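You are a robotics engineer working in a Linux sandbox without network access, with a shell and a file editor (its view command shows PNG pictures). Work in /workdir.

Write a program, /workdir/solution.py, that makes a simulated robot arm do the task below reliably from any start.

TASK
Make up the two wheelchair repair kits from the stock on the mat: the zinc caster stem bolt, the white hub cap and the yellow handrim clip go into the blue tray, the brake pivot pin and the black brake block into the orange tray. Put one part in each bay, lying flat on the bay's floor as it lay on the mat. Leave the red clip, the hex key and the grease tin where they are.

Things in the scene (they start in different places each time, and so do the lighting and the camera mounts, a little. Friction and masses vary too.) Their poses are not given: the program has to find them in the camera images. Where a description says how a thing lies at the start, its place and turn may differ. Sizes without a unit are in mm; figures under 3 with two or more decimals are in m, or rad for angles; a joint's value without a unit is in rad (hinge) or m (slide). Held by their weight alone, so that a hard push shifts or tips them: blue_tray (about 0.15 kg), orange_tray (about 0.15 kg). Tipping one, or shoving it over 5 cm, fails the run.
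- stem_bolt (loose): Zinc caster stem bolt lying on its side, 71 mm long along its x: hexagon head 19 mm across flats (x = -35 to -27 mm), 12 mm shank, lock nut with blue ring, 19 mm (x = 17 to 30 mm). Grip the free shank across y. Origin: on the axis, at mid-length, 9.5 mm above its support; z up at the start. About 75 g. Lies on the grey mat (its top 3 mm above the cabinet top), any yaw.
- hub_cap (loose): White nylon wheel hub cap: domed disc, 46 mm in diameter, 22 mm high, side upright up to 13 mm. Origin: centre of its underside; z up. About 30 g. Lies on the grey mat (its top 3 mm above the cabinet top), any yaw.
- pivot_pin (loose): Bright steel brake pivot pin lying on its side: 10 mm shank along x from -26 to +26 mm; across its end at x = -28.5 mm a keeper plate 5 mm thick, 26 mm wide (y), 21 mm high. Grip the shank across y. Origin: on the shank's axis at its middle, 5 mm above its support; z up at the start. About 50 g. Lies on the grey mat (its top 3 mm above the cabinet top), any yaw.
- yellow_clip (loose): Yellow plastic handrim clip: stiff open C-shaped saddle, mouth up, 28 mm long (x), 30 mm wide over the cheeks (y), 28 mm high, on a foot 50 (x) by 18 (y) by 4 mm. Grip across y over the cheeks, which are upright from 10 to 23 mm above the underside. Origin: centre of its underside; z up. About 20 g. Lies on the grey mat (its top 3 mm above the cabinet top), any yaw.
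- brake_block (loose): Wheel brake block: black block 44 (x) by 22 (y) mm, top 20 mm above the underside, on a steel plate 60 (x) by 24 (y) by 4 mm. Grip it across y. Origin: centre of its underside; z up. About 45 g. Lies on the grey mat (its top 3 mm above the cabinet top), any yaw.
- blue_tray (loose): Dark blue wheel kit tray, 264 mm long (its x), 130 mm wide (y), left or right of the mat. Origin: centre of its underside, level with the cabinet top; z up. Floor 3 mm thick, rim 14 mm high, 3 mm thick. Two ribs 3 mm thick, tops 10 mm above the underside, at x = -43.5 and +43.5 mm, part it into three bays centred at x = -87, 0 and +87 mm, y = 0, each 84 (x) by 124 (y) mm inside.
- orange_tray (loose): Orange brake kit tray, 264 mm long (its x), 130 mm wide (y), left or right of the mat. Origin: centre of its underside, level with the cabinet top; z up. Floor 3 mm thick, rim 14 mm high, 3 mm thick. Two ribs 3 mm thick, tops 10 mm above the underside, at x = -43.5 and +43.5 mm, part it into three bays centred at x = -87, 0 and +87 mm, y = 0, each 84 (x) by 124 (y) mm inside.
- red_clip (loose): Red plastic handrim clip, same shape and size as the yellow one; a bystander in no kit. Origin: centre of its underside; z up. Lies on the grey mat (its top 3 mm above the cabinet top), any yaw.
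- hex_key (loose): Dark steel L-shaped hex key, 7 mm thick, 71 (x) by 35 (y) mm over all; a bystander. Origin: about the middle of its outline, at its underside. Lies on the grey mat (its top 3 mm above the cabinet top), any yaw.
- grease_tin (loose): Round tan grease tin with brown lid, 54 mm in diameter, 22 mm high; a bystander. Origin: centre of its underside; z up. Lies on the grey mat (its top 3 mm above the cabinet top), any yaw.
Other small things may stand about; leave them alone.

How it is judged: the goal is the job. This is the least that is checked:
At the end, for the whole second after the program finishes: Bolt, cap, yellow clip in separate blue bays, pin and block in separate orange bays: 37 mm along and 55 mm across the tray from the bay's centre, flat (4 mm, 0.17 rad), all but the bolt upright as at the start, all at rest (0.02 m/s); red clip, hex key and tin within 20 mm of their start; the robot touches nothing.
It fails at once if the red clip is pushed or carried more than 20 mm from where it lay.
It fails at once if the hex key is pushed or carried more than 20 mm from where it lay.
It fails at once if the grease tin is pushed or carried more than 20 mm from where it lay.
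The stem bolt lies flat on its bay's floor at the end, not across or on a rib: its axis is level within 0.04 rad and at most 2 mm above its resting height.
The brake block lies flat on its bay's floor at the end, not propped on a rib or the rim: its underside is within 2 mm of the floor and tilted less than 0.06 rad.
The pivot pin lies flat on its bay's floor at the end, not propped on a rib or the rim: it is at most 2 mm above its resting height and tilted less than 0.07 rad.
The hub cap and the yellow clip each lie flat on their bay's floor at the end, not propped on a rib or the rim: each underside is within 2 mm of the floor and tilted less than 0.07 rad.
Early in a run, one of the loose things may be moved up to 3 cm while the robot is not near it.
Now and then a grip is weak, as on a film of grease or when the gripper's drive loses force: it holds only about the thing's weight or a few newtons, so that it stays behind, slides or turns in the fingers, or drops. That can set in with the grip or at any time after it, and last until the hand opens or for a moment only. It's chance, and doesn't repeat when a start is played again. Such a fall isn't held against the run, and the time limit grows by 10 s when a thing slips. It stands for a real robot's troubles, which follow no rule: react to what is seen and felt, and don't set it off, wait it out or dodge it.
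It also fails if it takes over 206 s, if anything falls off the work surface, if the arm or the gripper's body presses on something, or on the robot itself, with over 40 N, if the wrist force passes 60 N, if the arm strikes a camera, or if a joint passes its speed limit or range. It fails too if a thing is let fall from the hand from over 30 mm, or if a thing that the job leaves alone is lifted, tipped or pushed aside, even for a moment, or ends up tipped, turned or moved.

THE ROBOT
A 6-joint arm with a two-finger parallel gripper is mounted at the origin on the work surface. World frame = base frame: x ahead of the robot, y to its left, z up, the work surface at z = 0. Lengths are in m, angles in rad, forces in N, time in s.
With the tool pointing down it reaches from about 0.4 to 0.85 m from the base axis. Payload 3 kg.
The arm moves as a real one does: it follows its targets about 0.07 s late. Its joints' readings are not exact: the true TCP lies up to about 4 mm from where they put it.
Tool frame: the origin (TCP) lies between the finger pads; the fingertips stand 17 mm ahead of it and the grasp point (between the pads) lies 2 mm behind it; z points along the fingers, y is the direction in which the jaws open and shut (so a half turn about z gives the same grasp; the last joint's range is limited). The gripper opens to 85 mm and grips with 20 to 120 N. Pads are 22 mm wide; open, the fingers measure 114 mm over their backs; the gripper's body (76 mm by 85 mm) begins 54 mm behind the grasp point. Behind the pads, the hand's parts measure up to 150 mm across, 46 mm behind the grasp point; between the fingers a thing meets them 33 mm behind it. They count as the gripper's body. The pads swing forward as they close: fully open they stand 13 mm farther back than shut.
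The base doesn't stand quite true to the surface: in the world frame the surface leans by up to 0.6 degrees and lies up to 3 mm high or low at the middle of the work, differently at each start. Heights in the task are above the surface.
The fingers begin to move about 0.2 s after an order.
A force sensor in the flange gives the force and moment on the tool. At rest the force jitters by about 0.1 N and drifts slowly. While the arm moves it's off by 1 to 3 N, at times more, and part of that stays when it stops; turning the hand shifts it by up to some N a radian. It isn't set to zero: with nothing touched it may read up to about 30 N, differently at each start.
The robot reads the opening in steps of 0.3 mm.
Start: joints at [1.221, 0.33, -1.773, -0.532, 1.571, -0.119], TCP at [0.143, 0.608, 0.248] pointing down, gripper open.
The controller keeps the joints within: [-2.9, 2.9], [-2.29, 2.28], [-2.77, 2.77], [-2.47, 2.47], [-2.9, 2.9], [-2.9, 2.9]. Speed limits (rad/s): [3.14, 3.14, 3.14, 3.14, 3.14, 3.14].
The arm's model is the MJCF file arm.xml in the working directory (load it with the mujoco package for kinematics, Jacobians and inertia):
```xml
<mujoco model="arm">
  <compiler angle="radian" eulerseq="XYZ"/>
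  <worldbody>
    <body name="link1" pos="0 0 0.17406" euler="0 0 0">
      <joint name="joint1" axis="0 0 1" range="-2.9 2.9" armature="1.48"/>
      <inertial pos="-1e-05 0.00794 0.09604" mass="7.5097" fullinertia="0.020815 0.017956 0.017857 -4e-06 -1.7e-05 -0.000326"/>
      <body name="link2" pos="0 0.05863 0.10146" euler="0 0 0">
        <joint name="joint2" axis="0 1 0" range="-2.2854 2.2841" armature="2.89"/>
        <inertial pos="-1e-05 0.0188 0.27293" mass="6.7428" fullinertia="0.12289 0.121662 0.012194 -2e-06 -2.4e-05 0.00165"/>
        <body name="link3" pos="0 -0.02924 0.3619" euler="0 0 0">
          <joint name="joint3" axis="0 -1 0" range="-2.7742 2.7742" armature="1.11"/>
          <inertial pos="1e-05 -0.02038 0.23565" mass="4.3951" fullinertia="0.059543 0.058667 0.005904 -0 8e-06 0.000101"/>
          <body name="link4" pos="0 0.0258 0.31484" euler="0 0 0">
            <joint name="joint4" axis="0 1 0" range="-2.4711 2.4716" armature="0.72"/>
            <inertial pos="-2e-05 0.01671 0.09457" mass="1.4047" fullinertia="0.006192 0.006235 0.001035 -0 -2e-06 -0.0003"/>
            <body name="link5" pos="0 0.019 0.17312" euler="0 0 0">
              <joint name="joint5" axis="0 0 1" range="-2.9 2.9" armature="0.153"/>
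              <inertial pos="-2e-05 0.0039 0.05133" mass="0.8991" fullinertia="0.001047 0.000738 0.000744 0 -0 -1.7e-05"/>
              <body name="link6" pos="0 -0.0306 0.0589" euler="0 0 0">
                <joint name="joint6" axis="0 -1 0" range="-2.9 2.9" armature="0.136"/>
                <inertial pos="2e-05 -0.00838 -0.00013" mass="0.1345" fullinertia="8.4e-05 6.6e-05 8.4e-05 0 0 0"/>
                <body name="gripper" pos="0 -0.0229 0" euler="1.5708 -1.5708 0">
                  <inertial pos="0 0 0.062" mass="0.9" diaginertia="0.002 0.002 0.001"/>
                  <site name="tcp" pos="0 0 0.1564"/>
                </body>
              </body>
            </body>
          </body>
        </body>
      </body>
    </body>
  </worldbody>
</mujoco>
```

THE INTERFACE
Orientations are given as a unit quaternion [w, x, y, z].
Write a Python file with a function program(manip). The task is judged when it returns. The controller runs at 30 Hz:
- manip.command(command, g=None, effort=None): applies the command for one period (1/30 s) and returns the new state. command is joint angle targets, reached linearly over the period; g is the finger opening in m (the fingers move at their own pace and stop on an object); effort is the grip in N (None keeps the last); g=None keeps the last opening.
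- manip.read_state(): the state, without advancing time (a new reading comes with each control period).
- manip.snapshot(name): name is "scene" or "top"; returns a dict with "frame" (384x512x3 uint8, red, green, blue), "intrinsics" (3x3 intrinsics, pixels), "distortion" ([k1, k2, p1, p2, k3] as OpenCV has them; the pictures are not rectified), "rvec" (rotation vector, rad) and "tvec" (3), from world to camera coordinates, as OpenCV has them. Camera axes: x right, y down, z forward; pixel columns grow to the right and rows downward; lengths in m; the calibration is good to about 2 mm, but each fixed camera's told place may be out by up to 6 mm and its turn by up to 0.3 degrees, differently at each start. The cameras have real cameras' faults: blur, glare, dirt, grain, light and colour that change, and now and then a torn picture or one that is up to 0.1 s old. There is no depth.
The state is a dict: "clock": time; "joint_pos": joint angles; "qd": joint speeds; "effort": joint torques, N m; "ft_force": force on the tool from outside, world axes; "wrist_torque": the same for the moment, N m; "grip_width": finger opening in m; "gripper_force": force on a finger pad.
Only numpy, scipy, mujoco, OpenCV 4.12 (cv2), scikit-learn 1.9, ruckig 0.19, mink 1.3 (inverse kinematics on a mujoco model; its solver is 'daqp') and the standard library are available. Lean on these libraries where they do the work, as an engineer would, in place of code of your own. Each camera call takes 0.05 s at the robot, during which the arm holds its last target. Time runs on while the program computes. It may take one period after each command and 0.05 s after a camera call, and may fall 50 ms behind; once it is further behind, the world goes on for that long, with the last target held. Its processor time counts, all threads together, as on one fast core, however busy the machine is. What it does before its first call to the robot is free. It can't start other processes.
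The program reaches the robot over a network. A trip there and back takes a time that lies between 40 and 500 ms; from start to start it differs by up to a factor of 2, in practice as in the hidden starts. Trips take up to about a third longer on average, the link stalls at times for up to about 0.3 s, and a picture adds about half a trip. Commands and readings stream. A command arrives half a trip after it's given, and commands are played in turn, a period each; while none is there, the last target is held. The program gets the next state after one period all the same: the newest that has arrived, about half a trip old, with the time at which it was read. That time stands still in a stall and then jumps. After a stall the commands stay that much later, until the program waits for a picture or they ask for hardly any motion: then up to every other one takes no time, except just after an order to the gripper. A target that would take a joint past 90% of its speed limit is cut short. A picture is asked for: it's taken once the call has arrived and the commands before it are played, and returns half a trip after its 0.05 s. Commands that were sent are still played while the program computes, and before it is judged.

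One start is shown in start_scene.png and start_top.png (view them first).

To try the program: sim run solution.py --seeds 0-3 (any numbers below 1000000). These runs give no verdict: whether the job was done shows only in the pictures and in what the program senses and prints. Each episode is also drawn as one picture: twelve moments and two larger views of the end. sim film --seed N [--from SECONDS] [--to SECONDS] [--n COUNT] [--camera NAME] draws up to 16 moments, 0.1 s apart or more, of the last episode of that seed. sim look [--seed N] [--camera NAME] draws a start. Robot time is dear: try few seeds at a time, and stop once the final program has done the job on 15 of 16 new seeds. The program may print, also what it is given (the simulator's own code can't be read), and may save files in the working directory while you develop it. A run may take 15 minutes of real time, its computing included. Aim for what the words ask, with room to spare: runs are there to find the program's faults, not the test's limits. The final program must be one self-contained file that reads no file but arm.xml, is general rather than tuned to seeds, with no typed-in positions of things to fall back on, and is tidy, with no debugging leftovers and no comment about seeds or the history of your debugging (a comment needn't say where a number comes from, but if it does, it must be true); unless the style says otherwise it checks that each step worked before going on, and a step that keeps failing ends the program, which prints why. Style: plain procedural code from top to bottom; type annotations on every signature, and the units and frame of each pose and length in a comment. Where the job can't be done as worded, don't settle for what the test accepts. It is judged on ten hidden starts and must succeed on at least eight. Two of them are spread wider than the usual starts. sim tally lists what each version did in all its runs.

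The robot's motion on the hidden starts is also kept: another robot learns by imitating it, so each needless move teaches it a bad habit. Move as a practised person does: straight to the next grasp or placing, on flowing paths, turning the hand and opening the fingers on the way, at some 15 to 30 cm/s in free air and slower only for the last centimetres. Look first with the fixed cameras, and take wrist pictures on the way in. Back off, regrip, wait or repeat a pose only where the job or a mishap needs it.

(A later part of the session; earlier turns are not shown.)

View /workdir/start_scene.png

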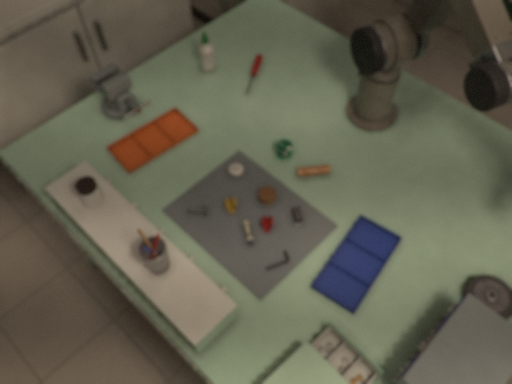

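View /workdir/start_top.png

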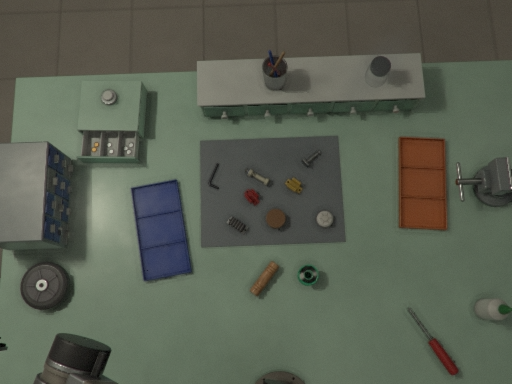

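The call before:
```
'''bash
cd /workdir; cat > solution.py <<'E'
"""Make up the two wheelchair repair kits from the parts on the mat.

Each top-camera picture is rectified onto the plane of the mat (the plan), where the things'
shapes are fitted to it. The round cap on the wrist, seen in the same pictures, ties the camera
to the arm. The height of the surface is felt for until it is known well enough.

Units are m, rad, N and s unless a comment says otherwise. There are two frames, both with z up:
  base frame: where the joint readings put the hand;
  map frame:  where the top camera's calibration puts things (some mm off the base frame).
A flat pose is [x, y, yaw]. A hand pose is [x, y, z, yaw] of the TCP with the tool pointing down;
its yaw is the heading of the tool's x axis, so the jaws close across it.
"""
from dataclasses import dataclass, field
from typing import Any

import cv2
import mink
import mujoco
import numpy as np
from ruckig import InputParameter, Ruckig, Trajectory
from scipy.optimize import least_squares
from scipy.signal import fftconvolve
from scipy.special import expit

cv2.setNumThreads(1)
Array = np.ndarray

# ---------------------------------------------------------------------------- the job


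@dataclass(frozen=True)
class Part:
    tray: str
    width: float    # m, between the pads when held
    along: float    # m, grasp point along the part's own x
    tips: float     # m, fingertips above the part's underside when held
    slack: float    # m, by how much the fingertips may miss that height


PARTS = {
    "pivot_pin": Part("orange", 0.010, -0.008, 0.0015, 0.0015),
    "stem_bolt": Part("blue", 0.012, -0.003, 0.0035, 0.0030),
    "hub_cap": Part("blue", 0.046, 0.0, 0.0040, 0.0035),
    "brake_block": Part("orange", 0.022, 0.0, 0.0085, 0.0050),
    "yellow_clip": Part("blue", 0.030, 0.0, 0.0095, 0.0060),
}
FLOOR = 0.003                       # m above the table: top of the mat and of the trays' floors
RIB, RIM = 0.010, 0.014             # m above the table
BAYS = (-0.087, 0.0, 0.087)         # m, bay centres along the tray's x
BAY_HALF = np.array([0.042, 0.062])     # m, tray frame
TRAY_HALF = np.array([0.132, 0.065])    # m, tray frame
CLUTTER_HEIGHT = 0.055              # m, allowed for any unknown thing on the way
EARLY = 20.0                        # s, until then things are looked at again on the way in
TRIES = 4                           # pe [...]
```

```text
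88 top cost 71.5679401518367
109 top cost 6.996179927425141
0 [ 415. -200.] [725. 200.] [0.8  0.89 0.9  0.15 0.8  0.73 0.8  0.93] [12. 12. 12. 12. 12.] 0.71
2 [ 412.5 -202.5] [727.5 200. ] [ 0.73  0.86  0.92 -0.03  0.78  0.78  0.78  0.9 ] [12. 12. 12. 12. 12.] 0.52
5 [ 415. -200.] [725. 200.] [0.32 0.88 0.86 0.56 0.88 0.87 0.8  0.92] [12. 12. 12. 12. 12.] 0.61
7 [ 415. -200.] [725. 200.] [0.86 0.85 0.84 0.09 0.79 0.86 0.81 0.88] [12. 12. 12. 12. 12.] 0.63
11 [ 387.5 -305. ] [725. 200.] [0.71 0.88 0.89 0.74 0.83 0.77 0.86 0.92] [12. 12. 12. 12. 12.] 0.74
12 [ 415. -200.] [725. 200.] [0.77 0.86 0.89 0.17 0.83 0.76 0.75 0.91] [12. 12. 12. 12. 12.] 0.66
21 [ 415. -200.] [725. 200.] [0.79 0.87 0.87 0.16 0.74 0.77 0.8  0.9 ] [12. 12. 12. 12. 12.] 0.59
22 [ 415. -200.] [725. 200.] [0.89 0.83 0.83 0.23 0.79 0.85 0.86 0.89] [12. 12. 12. 12. 12.] 0.57
23 [ 415. -200.] [725. 200.] [0.82 0.84 0.9  0.44 0.77 0.74 0.82 0.92] [12. 12. 12. 12. 12.] 0.62
36 [ 415. -200.] [725. 200.] [0.76 0.8  0.92 0.37 0.84 0.82 0.7  0.91] [12. 12. 12. 11. 12.] 0.58
38 [ 415. -200.] [725. 200.] [0.86 0.87 0.88 0.06 0.81 0.76 0.8  0.88] [12. 12. 12. 12. 12.] 0.59
39 [ 415. -200.] [725. 200.] [0.82 0.79 0.87 0.44 0.77 0.83 0.76 0.79] [12. 12. 12. 12. 12.] 0.56
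40 [ 415. -200.] [725. 200.] [0.75 0.88 0.9  0.08 0.8  0.85 0.84 0.93] [12. 12. 12. 12. 12.] 0.54
41 [ 415. -200.] [725. 200.] [0.87 0.85 0.84 0.47 0.81 0.82 0.69 0.93] [12.    9.25 12.   12.   12.  ] 0.60
42 [ 415. -200.] [725. 200.] [0.78 0.86 0.92 0.46 0.79 0.84 0.8  0.88] [12. 12. 12. 12. 12.] 0.59
47 [ 415. -200.] [725. 200.] [0.89 0.83 0.91 0.61 0.77 0.8  0.8  0.88] [ 8.   11.24 12.   12.    5.75] 0.65
51 [ 415. -200.] [725. 200.] [0.75 0.83 0.87 0.09 0.85 0.84 0.78 0.92] [12.   11.24 12.   12.   12.  ] 0.56
52 [ 415. -200.] [725. 200.] [0.79 0.87 0.9  0.17 0.82 0.86 0.8  0.92] [12.   12.   12.   12.   11.24] 0.59
67 [ 415. -200.] [725. 200.] [0.79 0.87 0.9  0.75 0.86 0.83 0.82 0.82] [12. 12. 12. 12.  4.] 0.52
74 [ 415. -200.] [725. 200.] [0.9  0.86 0.9  0.48 0.81 0.83 0.77 0.87] [11.24 12.   12.   12.    9.25] 0.63
75 [ 415. -200.] [725. 200.] [0.84 0.86 0.88 0.48 0.81 0.81 0.79 0.92] [12.   12.   11.74  8.75 12.  ] 0.59
79 [ 415. -200.] [725. 200.] [0.21 0.86 0.91 0.38 0.79 0.78 0.77 0.91] [12. 12. 12. 12. 12.] 0.60
85 [ 415. -200.] [725. 200.] [0.74 0.86 0.92 0.48 0.8  0.82 0.84 0.85] [12. 12. 12. 12. 12.] 0.51
104 [ 415. -200.] [725. 200.] [0.33 0.88 0.89 0.8  0.83 0.82 0.81 0.93] [12. 12. 12. 12. 12.] 0.65
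105 [ 415. -200.] [725. 200.] [0.87 0.85 0.83 0.18 0.77 0.82 0.8  0.9 ] [12. 12. 12. 12. 12.] 0.65
106 [ 415. -200.] [725. 200.] [0.8  0.89 0.87 0.78 0.83 0.82 0.75 0.87] [12. 12. 12. 12.  5.] 0.69
107 [ 415. -200.] [725. 200.] [0.82 0.87 0.84 0.74 0.86 0.85 0.78 0.92] [12. 12. 12. 12.  6.] 0.61
108 [ 415. -200.] [725. 200.] [0.84 0.79 0.85 0.4  0.81 0.81 0.75 0.88] [12. 12. 12. 12. 12.] 0.67
110 [ 415. -200.] [725. 200.] [0.32 0.87 0.88 0.68 0.79 0.83 0.75 0.92] [12. 12. 12. 12. 12.] 0.67
112 [ 415. -200.] [725. 200.] [0.85 0.87 0.91 0.68 0.81 0.82 0.82 0.91] [12. 12. 12. 12.  5.] 0.61
117 [ 415. -200.] [725. 200.] [ 0.8   0.87  0.9  -0.02  0.78  0.77  0.71  0.92] [12. 12. 12. 12. 12.] 0.63
[ 0.8   0.87  0.89  0.71  0.81  0.82  0.8   0.91 12.   12.   12.   12.   12.    0.6 ]
[ 0.21  0.79  0.83 -0.03  0.69  0.65  0.68  0.75  7.74  6.25 11.    6.25  4.    0.51]
[ 0.37  0.27 -0.2 ] [0.63 0.45 0.2 ]
```

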